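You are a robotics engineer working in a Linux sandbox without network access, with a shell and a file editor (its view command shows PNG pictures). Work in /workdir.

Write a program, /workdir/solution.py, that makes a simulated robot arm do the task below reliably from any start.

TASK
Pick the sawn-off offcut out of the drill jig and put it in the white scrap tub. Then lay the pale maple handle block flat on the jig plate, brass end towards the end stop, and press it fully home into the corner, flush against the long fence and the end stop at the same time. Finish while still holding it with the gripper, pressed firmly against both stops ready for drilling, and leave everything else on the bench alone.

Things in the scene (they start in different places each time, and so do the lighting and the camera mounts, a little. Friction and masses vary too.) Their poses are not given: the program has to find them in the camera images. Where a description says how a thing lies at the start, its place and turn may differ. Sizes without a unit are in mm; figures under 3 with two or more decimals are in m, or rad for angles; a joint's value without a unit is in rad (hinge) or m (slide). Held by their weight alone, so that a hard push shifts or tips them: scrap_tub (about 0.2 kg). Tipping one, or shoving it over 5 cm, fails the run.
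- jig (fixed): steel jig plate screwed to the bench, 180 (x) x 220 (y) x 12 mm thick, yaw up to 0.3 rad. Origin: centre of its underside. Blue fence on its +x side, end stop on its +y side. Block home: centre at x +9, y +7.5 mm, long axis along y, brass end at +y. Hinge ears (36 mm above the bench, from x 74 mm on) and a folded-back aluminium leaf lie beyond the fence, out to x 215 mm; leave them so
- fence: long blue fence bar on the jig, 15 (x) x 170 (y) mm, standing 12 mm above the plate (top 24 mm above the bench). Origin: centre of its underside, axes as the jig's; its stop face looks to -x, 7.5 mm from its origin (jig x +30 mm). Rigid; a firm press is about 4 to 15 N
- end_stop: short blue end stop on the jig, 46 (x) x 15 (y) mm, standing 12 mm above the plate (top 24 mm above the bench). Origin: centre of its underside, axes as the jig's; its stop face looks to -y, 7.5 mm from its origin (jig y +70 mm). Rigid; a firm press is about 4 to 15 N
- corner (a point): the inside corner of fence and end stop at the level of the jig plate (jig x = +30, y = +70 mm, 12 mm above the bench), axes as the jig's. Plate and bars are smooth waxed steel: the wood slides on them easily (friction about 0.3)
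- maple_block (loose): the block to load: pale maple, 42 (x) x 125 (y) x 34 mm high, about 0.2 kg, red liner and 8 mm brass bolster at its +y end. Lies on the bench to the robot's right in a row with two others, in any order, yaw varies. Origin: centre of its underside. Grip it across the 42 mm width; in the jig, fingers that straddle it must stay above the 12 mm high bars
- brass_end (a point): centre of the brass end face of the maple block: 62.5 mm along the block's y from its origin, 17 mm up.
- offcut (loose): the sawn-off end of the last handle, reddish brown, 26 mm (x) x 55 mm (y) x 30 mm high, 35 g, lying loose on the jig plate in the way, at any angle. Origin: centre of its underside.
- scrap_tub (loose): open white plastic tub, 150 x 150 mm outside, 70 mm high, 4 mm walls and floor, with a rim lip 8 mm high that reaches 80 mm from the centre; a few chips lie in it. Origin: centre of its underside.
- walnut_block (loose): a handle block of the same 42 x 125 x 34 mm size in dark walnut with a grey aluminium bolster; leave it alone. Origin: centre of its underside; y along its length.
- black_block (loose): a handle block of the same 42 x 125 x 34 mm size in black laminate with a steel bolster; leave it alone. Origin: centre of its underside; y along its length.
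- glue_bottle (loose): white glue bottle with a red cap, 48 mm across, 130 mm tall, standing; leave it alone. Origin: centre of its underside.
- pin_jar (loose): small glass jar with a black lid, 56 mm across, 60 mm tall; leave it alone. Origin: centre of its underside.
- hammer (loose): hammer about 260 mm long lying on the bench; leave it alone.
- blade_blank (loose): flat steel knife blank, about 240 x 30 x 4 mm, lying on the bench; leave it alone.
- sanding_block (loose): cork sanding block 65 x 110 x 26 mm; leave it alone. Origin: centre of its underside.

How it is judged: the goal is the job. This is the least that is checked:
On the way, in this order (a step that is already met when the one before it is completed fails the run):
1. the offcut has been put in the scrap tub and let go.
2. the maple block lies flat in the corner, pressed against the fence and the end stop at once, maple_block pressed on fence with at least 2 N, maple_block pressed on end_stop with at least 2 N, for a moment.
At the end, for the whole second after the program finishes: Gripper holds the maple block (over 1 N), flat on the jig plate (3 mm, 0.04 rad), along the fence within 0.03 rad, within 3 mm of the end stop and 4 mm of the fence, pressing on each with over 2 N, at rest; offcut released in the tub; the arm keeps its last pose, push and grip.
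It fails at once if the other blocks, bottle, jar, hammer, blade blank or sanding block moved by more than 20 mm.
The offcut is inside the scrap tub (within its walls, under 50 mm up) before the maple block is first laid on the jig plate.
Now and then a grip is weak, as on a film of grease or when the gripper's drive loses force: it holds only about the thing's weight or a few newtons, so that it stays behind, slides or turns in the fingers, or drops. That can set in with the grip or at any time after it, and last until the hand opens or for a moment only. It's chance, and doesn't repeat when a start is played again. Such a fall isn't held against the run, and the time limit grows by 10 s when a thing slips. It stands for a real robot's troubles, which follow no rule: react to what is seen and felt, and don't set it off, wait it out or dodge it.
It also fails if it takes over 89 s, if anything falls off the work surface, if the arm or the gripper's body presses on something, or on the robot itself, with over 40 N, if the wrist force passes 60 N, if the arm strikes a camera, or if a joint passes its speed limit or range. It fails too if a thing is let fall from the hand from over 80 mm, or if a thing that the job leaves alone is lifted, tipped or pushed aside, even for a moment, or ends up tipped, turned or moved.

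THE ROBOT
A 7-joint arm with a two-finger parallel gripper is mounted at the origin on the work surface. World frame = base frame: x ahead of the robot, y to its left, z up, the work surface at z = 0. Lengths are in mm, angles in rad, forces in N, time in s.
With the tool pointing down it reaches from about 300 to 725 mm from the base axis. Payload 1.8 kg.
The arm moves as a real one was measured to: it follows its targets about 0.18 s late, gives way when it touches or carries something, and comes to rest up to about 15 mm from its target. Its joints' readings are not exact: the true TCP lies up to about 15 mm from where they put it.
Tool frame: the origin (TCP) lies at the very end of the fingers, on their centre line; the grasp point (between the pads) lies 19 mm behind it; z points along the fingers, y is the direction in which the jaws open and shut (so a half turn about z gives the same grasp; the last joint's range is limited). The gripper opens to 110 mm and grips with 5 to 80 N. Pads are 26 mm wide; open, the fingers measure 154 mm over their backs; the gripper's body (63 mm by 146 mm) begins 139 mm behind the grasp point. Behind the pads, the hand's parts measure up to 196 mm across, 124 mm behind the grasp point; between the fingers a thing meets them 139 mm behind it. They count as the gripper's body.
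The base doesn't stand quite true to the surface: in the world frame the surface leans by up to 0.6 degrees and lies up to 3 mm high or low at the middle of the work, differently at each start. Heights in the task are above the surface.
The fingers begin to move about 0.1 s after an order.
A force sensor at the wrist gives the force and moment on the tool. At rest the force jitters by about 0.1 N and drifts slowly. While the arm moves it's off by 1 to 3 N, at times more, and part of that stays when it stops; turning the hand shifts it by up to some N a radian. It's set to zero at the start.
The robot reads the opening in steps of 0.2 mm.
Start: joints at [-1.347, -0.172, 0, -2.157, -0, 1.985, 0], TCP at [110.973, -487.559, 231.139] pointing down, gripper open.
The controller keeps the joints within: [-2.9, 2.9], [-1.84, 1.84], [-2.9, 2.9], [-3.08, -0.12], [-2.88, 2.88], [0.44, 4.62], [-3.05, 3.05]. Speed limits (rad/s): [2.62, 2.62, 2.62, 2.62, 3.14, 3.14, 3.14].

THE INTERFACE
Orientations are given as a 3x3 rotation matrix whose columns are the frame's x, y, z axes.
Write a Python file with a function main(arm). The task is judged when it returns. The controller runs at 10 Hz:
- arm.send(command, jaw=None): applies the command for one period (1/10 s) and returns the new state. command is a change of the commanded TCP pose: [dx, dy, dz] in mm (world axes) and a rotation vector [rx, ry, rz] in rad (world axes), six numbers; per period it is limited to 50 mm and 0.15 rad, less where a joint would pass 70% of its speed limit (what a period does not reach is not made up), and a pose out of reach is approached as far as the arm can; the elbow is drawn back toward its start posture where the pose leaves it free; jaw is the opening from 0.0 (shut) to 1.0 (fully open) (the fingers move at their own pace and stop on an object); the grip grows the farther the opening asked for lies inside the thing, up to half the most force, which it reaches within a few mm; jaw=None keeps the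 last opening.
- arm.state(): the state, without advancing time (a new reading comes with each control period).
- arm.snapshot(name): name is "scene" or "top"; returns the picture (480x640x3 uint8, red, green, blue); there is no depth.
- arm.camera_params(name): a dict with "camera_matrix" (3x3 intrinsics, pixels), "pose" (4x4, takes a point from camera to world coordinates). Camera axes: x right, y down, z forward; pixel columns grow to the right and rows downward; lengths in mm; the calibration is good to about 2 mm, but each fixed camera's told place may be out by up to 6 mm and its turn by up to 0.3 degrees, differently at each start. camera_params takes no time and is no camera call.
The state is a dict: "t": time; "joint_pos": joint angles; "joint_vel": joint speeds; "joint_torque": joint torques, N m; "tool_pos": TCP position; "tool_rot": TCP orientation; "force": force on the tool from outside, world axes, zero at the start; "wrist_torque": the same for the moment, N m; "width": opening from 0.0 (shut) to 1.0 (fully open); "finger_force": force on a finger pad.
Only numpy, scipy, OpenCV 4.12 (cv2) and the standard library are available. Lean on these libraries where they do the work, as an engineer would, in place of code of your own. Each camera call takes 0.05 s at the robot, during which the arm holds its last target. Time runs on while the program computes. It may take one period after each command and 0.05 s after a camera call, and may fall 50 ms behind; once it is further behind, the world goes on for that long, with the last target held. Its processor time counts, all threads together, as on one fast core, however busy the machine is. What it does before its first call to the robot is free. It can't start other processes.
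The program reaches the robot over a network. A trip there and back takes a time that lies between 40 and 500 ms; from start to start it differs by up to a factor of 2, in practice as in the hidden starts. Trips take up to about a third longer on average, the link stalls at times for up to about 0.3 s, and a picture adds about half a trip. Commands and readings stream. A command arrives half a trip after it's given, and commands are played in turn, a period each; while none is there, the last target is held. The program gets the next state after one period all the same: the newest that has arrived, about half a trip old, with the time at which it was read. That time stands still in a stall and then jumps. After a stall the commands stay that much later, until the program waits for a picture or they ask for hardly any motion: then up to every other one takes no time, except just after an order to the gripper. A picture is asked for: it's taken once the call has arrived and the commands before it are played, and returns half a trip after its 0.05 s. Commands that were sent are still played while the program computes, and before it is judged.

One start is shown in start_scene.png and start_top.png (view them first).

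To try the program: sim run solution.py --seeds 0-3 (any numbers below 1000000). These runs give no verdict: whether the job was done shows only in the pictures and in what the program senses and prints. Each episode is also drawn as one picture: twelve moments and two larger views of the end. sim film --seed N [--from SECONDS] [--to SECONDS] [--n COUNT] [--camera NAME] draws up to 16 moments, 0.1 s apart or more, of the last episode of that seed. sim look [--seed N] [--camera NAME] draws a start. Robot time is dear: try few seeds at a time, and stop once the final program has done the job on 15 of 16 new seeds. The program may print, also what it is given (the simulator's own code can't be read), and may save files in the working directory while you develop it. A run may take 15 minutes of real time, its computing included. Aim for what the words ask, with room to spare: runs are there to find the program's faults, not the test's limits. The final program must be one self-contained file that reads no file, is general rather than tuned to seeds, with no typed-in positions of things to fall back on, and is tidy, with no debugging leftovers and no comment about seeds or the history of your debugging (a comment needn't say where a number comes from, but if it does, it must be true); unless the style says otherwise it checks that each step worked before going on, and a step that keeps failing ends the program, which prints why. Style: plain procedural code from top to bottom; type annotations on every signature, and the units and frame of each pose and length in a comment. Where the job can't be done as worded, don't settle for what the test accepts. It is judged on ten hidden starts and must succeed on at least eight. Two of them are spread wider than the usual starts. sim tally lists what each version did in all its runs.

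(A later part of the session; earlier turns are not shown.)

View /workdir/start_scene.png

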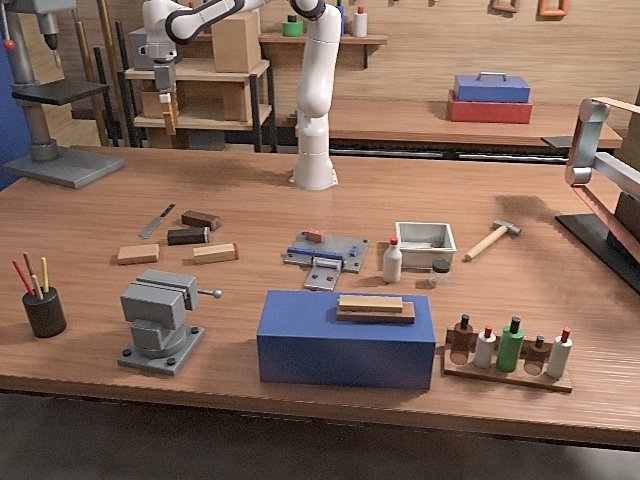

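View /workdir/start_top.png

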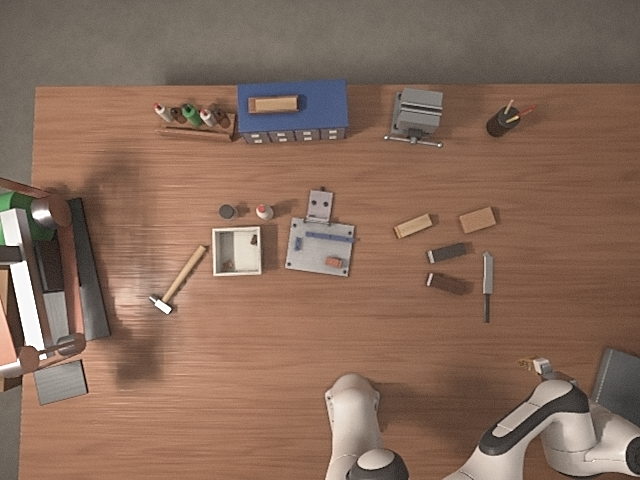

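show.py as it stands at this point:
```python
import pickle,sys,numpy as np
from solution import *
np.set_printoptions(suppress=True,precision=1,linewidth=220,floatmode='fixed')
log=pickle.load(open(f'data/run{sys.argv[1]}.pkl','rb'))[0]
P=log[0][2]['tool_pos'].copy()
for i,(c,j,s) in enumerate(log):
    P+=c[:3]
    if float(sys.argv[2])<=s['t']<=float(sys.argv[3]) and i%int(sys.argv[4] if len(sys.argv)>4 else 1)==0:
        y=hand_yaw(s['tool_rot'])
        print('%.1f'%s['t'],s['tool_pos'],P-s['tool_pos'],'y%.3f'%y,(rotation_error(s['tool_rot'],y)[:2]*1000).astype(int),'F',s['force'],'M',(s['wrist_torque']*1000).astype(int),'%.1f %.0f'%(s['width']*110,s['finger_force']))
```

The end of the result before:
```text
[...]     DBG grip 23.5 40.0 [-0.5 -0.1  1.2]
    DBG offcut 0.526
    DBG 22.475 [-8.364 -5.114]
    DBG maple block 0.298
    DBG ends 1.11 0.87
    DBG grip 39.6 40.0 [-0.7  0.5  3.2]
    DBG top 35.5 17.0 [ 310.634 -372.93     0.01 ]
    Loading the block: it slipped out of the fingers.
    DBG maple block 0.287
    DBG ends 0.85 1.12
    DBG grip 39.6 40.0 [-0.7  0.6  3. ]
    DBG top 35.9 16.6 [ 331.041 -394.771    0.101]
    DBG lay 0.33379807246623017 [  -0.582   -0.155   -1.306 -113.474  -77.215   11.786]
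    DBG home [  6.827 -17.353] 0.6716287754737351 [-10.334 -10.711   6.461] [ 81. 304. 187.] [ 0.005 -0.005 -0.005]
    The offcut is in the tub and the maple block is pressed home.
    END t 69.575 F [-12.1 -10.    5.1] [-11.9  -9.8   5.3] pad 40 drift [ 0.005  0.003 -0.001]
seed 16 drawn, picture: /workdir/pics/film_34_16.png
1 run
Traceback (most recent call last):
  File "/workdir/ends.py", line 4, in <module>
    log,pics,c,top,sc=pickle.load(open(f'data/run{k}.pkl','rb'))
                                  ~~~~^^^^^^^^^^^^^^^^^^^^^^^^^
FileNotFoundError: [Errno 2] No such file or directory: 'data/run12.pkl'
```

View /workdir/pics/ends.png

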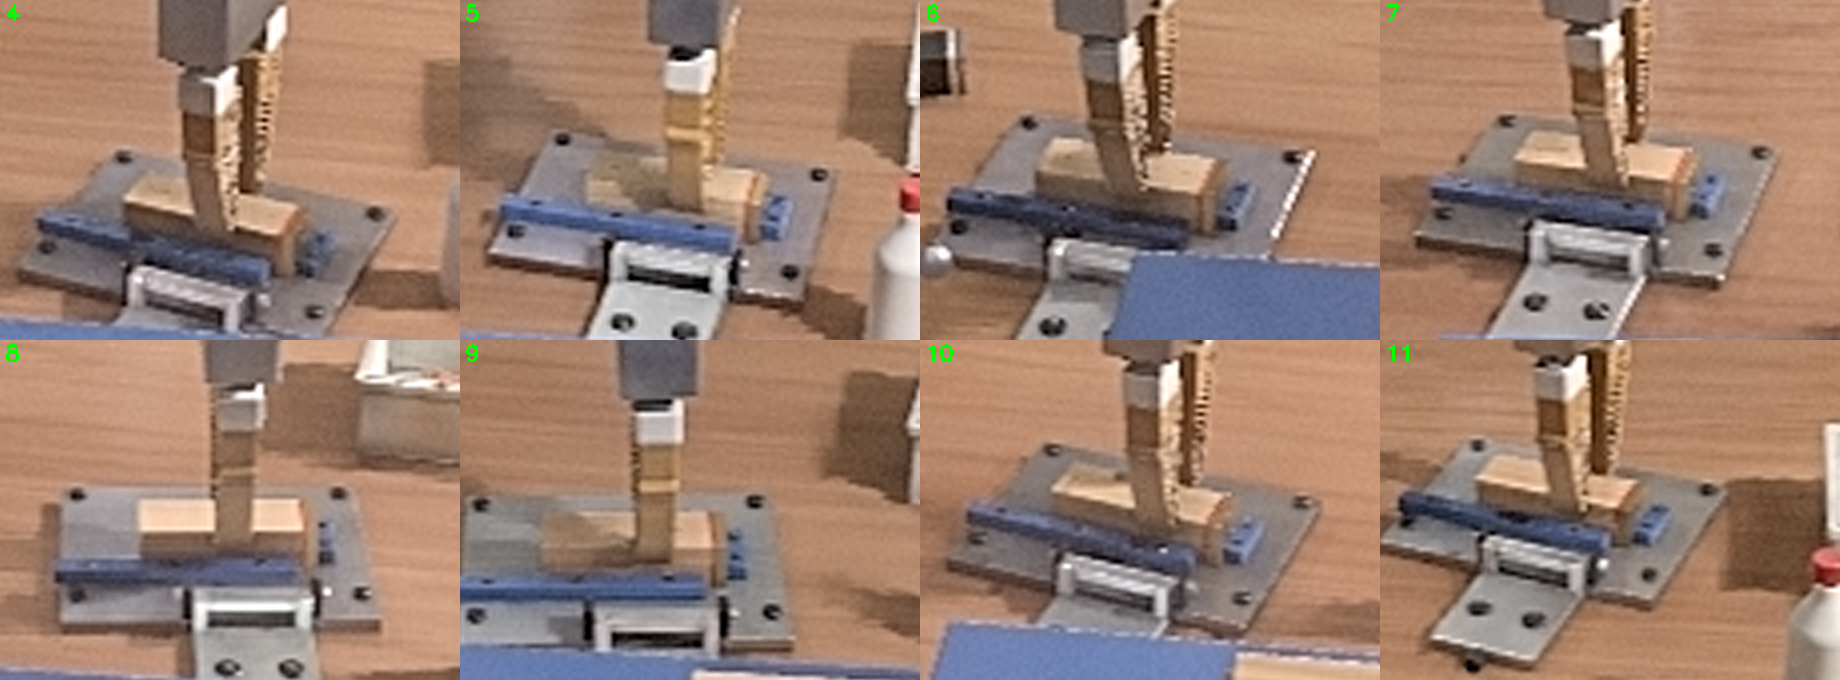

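```bash
cd /workdir; python3 - <<'E'
import pickle,cv2,numpy as np
L=[]
for k,idx in ((13,(0,2)),(14,(2,6))):
    log,pics,c,top,sc=pickle.load(open(f'data/run{k}.pkl','rb'))
    for i in idx: L.append(cv2.resize(pics[i][140:360,170:520,::-1],None,fx=2.6,fy=2.6,interpolation=cv2.INTER_CUBIC))
L+= [cv2.resize(top[170:310,250:473,::-1],L[0].shape[1::-1],interpolation=cv2.INTER_CUBIC),cv2.resize(sc[180:290,210:385,::-1],L[0].shape[1::-1],interpolation=cv2.INTER_CUBIC)]
cv2.imwrite('pics/v.png',np.vstack([np.hstack(L[i:i+2]) for i in (0,2,4)]))
E
python3 show.py 13 13 20 3; python3 show.py 14 70 87 4
```

View /workdir/pics/v.png

View /workdir/pics/film_32_12.png

```text
13.2 [596.0 142.1 146.6] [-4.0  3.7 38.4] y-0.176 [ 8 13] F [ 0.1 -0.6  1.2] M [ -2 -92  -4] 23.7 40
13.5 [594.6 141.4 181.9] [-3.9  9.3  3.1] y-0.177 [10 15] F [-0.3  0.3  0.7] M [  3 -60 -24] 23.7 40
13.8 [593.4 142.8 182.5] [-25.9  72.3   2.5] y-0.174 [11 12] F [ 1.3  0.3 -0.1] M [-15 -87 -17] 23.7 40
14.1 [586.4 168.7 182.5] [-67.6 138.1   2.5] y-0.172 [ 9 12] F [ 0.1 -2.3  0.2] M [-264 -172   -5] 26.8 1
14.4 [550.1 264.2 182.9] [-71.1  97.4   2.1] y-0.166 [-2  9] F [1.5 0.6 1.2] M [  -1 -149   -7] 41.9 0
14.7 [498.8 350.6 183.4] [-23.0  14.8 -12.1] y-0.164 [-11   2] F [-0.3  2.1 -0.3] M [136 -20 -15] 0.4 0
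15.0 [479.6 373.6 181.9] [ -3.9  -8.1 -65.9] y-0.171 [-9 -1] F [1.0 1.1 0.3] M [  60 -135  -10] 0.4 0
15.3 [477.5 365.8 152.4] [ -1.8  -0.4 -81.6] y-0.180 [-4 -9] F [ 0.5 -0.4  2.7] M [ -54 -131  -11] 0.4 0
15.6 [475.1 366.4  90.2] [  0.7  -1.0 -22.9] y-0.181 [ -7 -18] F [-0.3 -0.3 -0.4] M [ -17 -174  -16] 0.4 0
15.9 [474.8 366.7  64.8] [ 1.0 -1.2  2.5] y-0.181 [ -6 -20] F [ 0.5  0.5 -0.3] M [  -3 -187   -8] 0.4 0
16.2 [475.8 366.8  64.8] [ 0.3 -2.8 -6.6] y-0.181 [ -5 -16] F [0.4 0.3 0.0] M [ -18 -166  -11] 0.4 0
16.5 [477.4 367.9  63.6] [ -2.5  -4.1 -14.3] y-0.188 [-5 -6] F [0.7 1.0 0.5] M [   1 -165  -15] 0.4 0
16.8 [475.0 366.6  56.9] [  0.9  -4.5 -16.6] y-0.190 [-4 -2] F [1.0 0.5 0.1] M [ -11 -121  -17] 0.4 0
17.1 [474.3 364.4  48.3] [  2.3  -0.5 -14.6] y-0.191 [-1 -1] F [0.1 0.8 0.3] M [ -18 -116  -21] 0.4 0
17.4 [475.2 364.5  39.8] [ 1.5 -1.1 -6.6] y-0.191 [0 1] F [ 0.9  0.6 -0.1] M [   7 -120   -9] 0.4 0
17.6 [475.1 364.5  35.6] [ 1.8 -1.0 -2.5] y-0.190 [1 0] F [0.3 0.3 0.3] M [   7 -112   -9] 0.4 0
18.0 [475.6 364.2  35.6] [ 1.3 -0.7 -2.4] y-0.190 [3 2] F [0.1 0.3 0.4] M [  16 -118   -3] 3.5 0
18.3 [475.9 363.9  35.5] [ 1.0 -0.4 15.4] y-0.190 [4 3] F [0.2 0.3 0.4] M [  12 -117    0] 22.3 0
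18.6 [476.8 362.9  35.7] [ 0.1  0.6 86.6] y-0.191 [5 4] F [ 0.3  0.1 -0.9] M [  3 -99  -9] 22.3 0
18.9 [481.0 362.9  69.1] [ -4.1   0.6 111.4] y-0.194 [6 9] F [-0.1 -0.1 -0.9] M [  37 -111  -14] 22.3 0
19.2 [483.2 361.8 152.3] [-2.8 -3.9 32.9] y-0.197 [ 5 20] F [0.4 1.8 2.2] M [  7 -90  -4] 22.3 0
19.5 [481.8 359.5 185.9] [ 16.1 -31.7   0.7] y-0.200 [ 5 22] F [0.4 0.9 1.2] M [ 80 -83 -13] 22.3 0
19.8 [490.5 345.2 185.4] [ 34.3 -73.4   3.7] y-0.207 [11 21] F [0.1 1.9 1.0] M [114 -19 -17] 22.3 0
70.0 [ 521.7 -159.3   40.7] [ 0.8  2.6 35.9] y0.016 [3 0] F [-0.8 -1.0  0.1] M [-272  174    3] 38.4 40
70.4 [ 523.0 -157.9   64.4] [-0.5  1.1 29.8] y0.020 [ 5 -1] F [ 0.1 -0.3 -3.1] M [-11 -91   3] 38.4 40
70.8 [ 522.8 -158.5   88.1] [-0.3  1.7  6.2] y0.019 [8 2] F [ 0.1  0.0 -2.6] M [-11 -76  -7] 38.4 40
71.2 [ 523.0 -154.6   87.9] [-17.3  47.8   6.4] y0.026 [7 0] F [-0.4 -2.0 -1.3] M [-145  -38  -11] 38.4 40
71.6 [506.8 -89.0  86.0] [-30.9  43.2   8.2] y0.140 [  3 -19] F [ 3.0 -1.2 -0.5] M [  51 -165   -6] 38.4 40
72.0 [478.3 -45.6  89.4] [-4.2  2.8  4.8] y0.221 [ 10 -23] F [-0.5  0.6 -1.9] M [110 -73 -13] 38.4 40
72.4 [476.5 -46.2  89.0] [-2.5  3.5  5.2] y0.219 [ 11 -20] F [-0.0  0.0 -1.7] M [  17 -141   -3] 38.4 40
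72.8 [476.9 -45.2  85.3] [-5.6  6.2 -9.0] y0.214 [  7 -11] F [ 0.2  0.6 -2.8] M [  -1 -137    2] 38.4 40
73.2 [470.4 -42.9  71.4] [  3.3   3.4 -13.1] y0.213 [ 4 -2] F [-0.3 -0.3 -1.1] M [  5 -44  -2] 38.4 40
73.6 [473.3 -42.8  54.8] [  0.5   2.5 -10.9] y0.212 [2 5] F [ 0.1 -0.1 -1.1] M [ -2 -78   3] 38.4 40
74.0 [473.1 -41.2  47.2] [ 2.7  0.9 -6.3] y0.215 [0 3] F [-0.3  0.6  2.1] M [ 91  55 -30] 38.4 40
74.4 [474.8 -42.1  46.4] [-0.3  0.7 -1.7] y0.216 [0 7] F [-0.7  0.8  2.8] M [100 205 -54] 38.4 40
74.8 [474.7 -42.0  46.3] [-0.7  0.2  1.1] y0.216 [0 7] F [-0.6  0.6  2.6] M [-25 147 -34] 38.4 40
75.2 [474.6 -43.0  46.2] [-0.6  1.2  1.1] y0.214 [1 7] F [0.1 0.1 0.0] M [-19 -57   0] 60.4 0
75.6 [474.7 -42.6  46.2] [-0.0 -0.4  0.0] y0.215 [1 7] F [0.1 0.3 0.2] M [ -4 -49  -1] 60.4 0
76.0 [474.6 -43.3  46.2] [0.0 0.3 0.0] y0.214 [1 7] F [ 0.1 -0.0  0.0] M [-14 -53  -1] 60.4 0
76.4 [474.6 -43.2  46.2] [ 0.1  0.3 -5.8] y0.214 [1 7] F [ 0.1 -0.1  0.5] M [-18 -64   1] 60.4 0
76.8 [471.0 -42.5  40.3] [ 5.5 -0.9 -6.8] y0.214 [ 0 -5] F [ 0.1 -0.5 -0.0] M [-19 -83   0] 60.4 0
77.2 [471.3 -42.5  34.4] [ 7.9 -1.0 -3.0] y0.214 [ 0 -6] F [ 0.1 -0.1  0.1] M [-11 -95  -3] 60.4 0
77.6 [472.8 -42.5  32.7] [ 6.8 -1.5 -2.8] y0.214 [ 0 -2] F [ 0.3 -0.3 -0.2] M [-13 -86   0] 60.4 0
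78.0 [472.9 -42.8  31.7] [ 6.7 -1.3 -1.9] y0.214 [ 0 -3] F [-0.4 -0.2  0.4] M [ 16  22 -23] 38.8 39
78.4 [473.1 -42.6  31.7] [13.2  1.7 -3.7] y0.214 [ 0 -2] F [-1.1 -1.1  1.0] M [-230  172  -12] 38.8 39
78.8 [479.3 -40.3  31.8] [15.8 -0.0 -4.1] y0.220 [0 0] F [-0.4 -0.3  1.5] M [-28 432 -10] 38.8 39
79.2 [488.4 -39.5  31.8] [14.3  1.2 -4.0] y0.223 [0 4] F [-3.6 -0.9  4.9] M [-112 1315 -114] 38.8 39
79.6 [488.7 -39.6  31.9] [18.6  2.9 -4.1] y0.223 [-1 -8] F [-5.5 -0.9  4.5] M [-231 1717 -202] 38.8 39
80.0 [488.9 -39.4  31.9] [16.3  7.5 -1.9] y0.223 [-1 -8] F [-6.8 -1.8  5.4] M [-467 2205 -280] 38.8 39
80.4 [489.0 -38.9  31.9] [16.2 11.4 -2.6] y0.220 [-1 -9] F [-4.0 -4.0  2.6] M [-1210  1223  -279] 38.8 39
80.8 [489.3 -35.0  31.9] [12.7 15.9 -2.1] y0.209 [-1 -9] F [-5.2 -4.9  3.7] M [-1502  1599  -385] 38.8 39
81.2 [489.6 -30.0  31.9] [11.6 15.8 -1.9] y0.194 [-1 -9] F [-6.0 -5.2  4.5] M [-1701  1887  -442] 38.8 39
81.6 [489.9 -25.4  31.8] [ 8.3 16.6 -0.5] y0.179 [ 0 -9] F [-6.1 -6.1  6.4] M [-2023  2056  -476] 38.8 39
82.0 [489.7 -21.1  31.8] [ 5.5 18.8  0.4] y0.169 [ 1 -4] F [-5.8 -5.7  5.2] M [-1844  1849  -463] 38.8 39
82.4 [488.5 -13.4  31.7] [ 6.8 15.9  1.2] y0.161 [1 0] F [-5.2 -5.6  4.8] M [-1631  1626  -413] 38.8 39
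82.8 [488.1 -10.2  31.7] [ 4.5 19.0  1.6] y0.152 [2 0] F [-4.3 -6.9  4.0] M [-2310  1456  -270] 38.8 39
83.2 [488.1 -10.1  31.7] [ 4.9 21.2  1.7] y0.150 [5 3] F [-3.9 -8.3  3.7] M [-2773  1365  -206] 38.8 39
83.6 [488.2 -10.0  31.7] [ 8.3 24.9  1.9] y0.147 [5 3] F [ -4.0 -10.5   3.7] M [-3466  1375  -112] 38.8 39
84.0 [488.2 -10.0  31.7] [10.1 27.5  2.2] y0.146 [5 3] F [ -3.9 -10.1   3.8] M [-3374  1368  -112] 38.8 39
84.4 [488.2  -9.9  31.7] [16.4 27.3  2.5] y0.145 [6 3] F [ -4.2 -11.8   3.8] M [-3961  1406   -54] 38.8 39
84.8 [488.3  -9.9  31.8] [17.7 31.0  2.3] y0.145 [6 3] F [ -5.0 -10.9   2.9] M [-3656  1651   -94] 38.8 39
85.2 [488.4  -9.9  31.9] [19.6 30.7  1.8] y0.145 [6 3] F [ -5.9 -11.5   1.8] M [-3789  1993   -70] 38.8 39
85.6 [488.4  -9.9  31.9] [22.9 33.4  1.3] y0.145 [6 1] F [ -6.3 -12.3   2.5] M [-4061  2080   -76] 38.8 39
86.0 [488.5 -10.0  31.9] [21.5 34.4  1.3] y0.144 [ 6 -3] F [ -7.1 -11.3   2.9] M [-3751  2274   -53] 38.8 39
86.4 [488.5  -9.9  31.9] [24.0 35.9  1.1] y0.145 [ 6 -3] F [ -7.6 -12.5   3.2] M [-4146  2430   -58] 38.8 39
86.8 [488.5  -9.9  31.9] [24.0 35.9  1.1] y0.145 [ 6 -3] F [ -7.6 -12.6   3.1] M [-4146  2436   -59] 38.8 39
```

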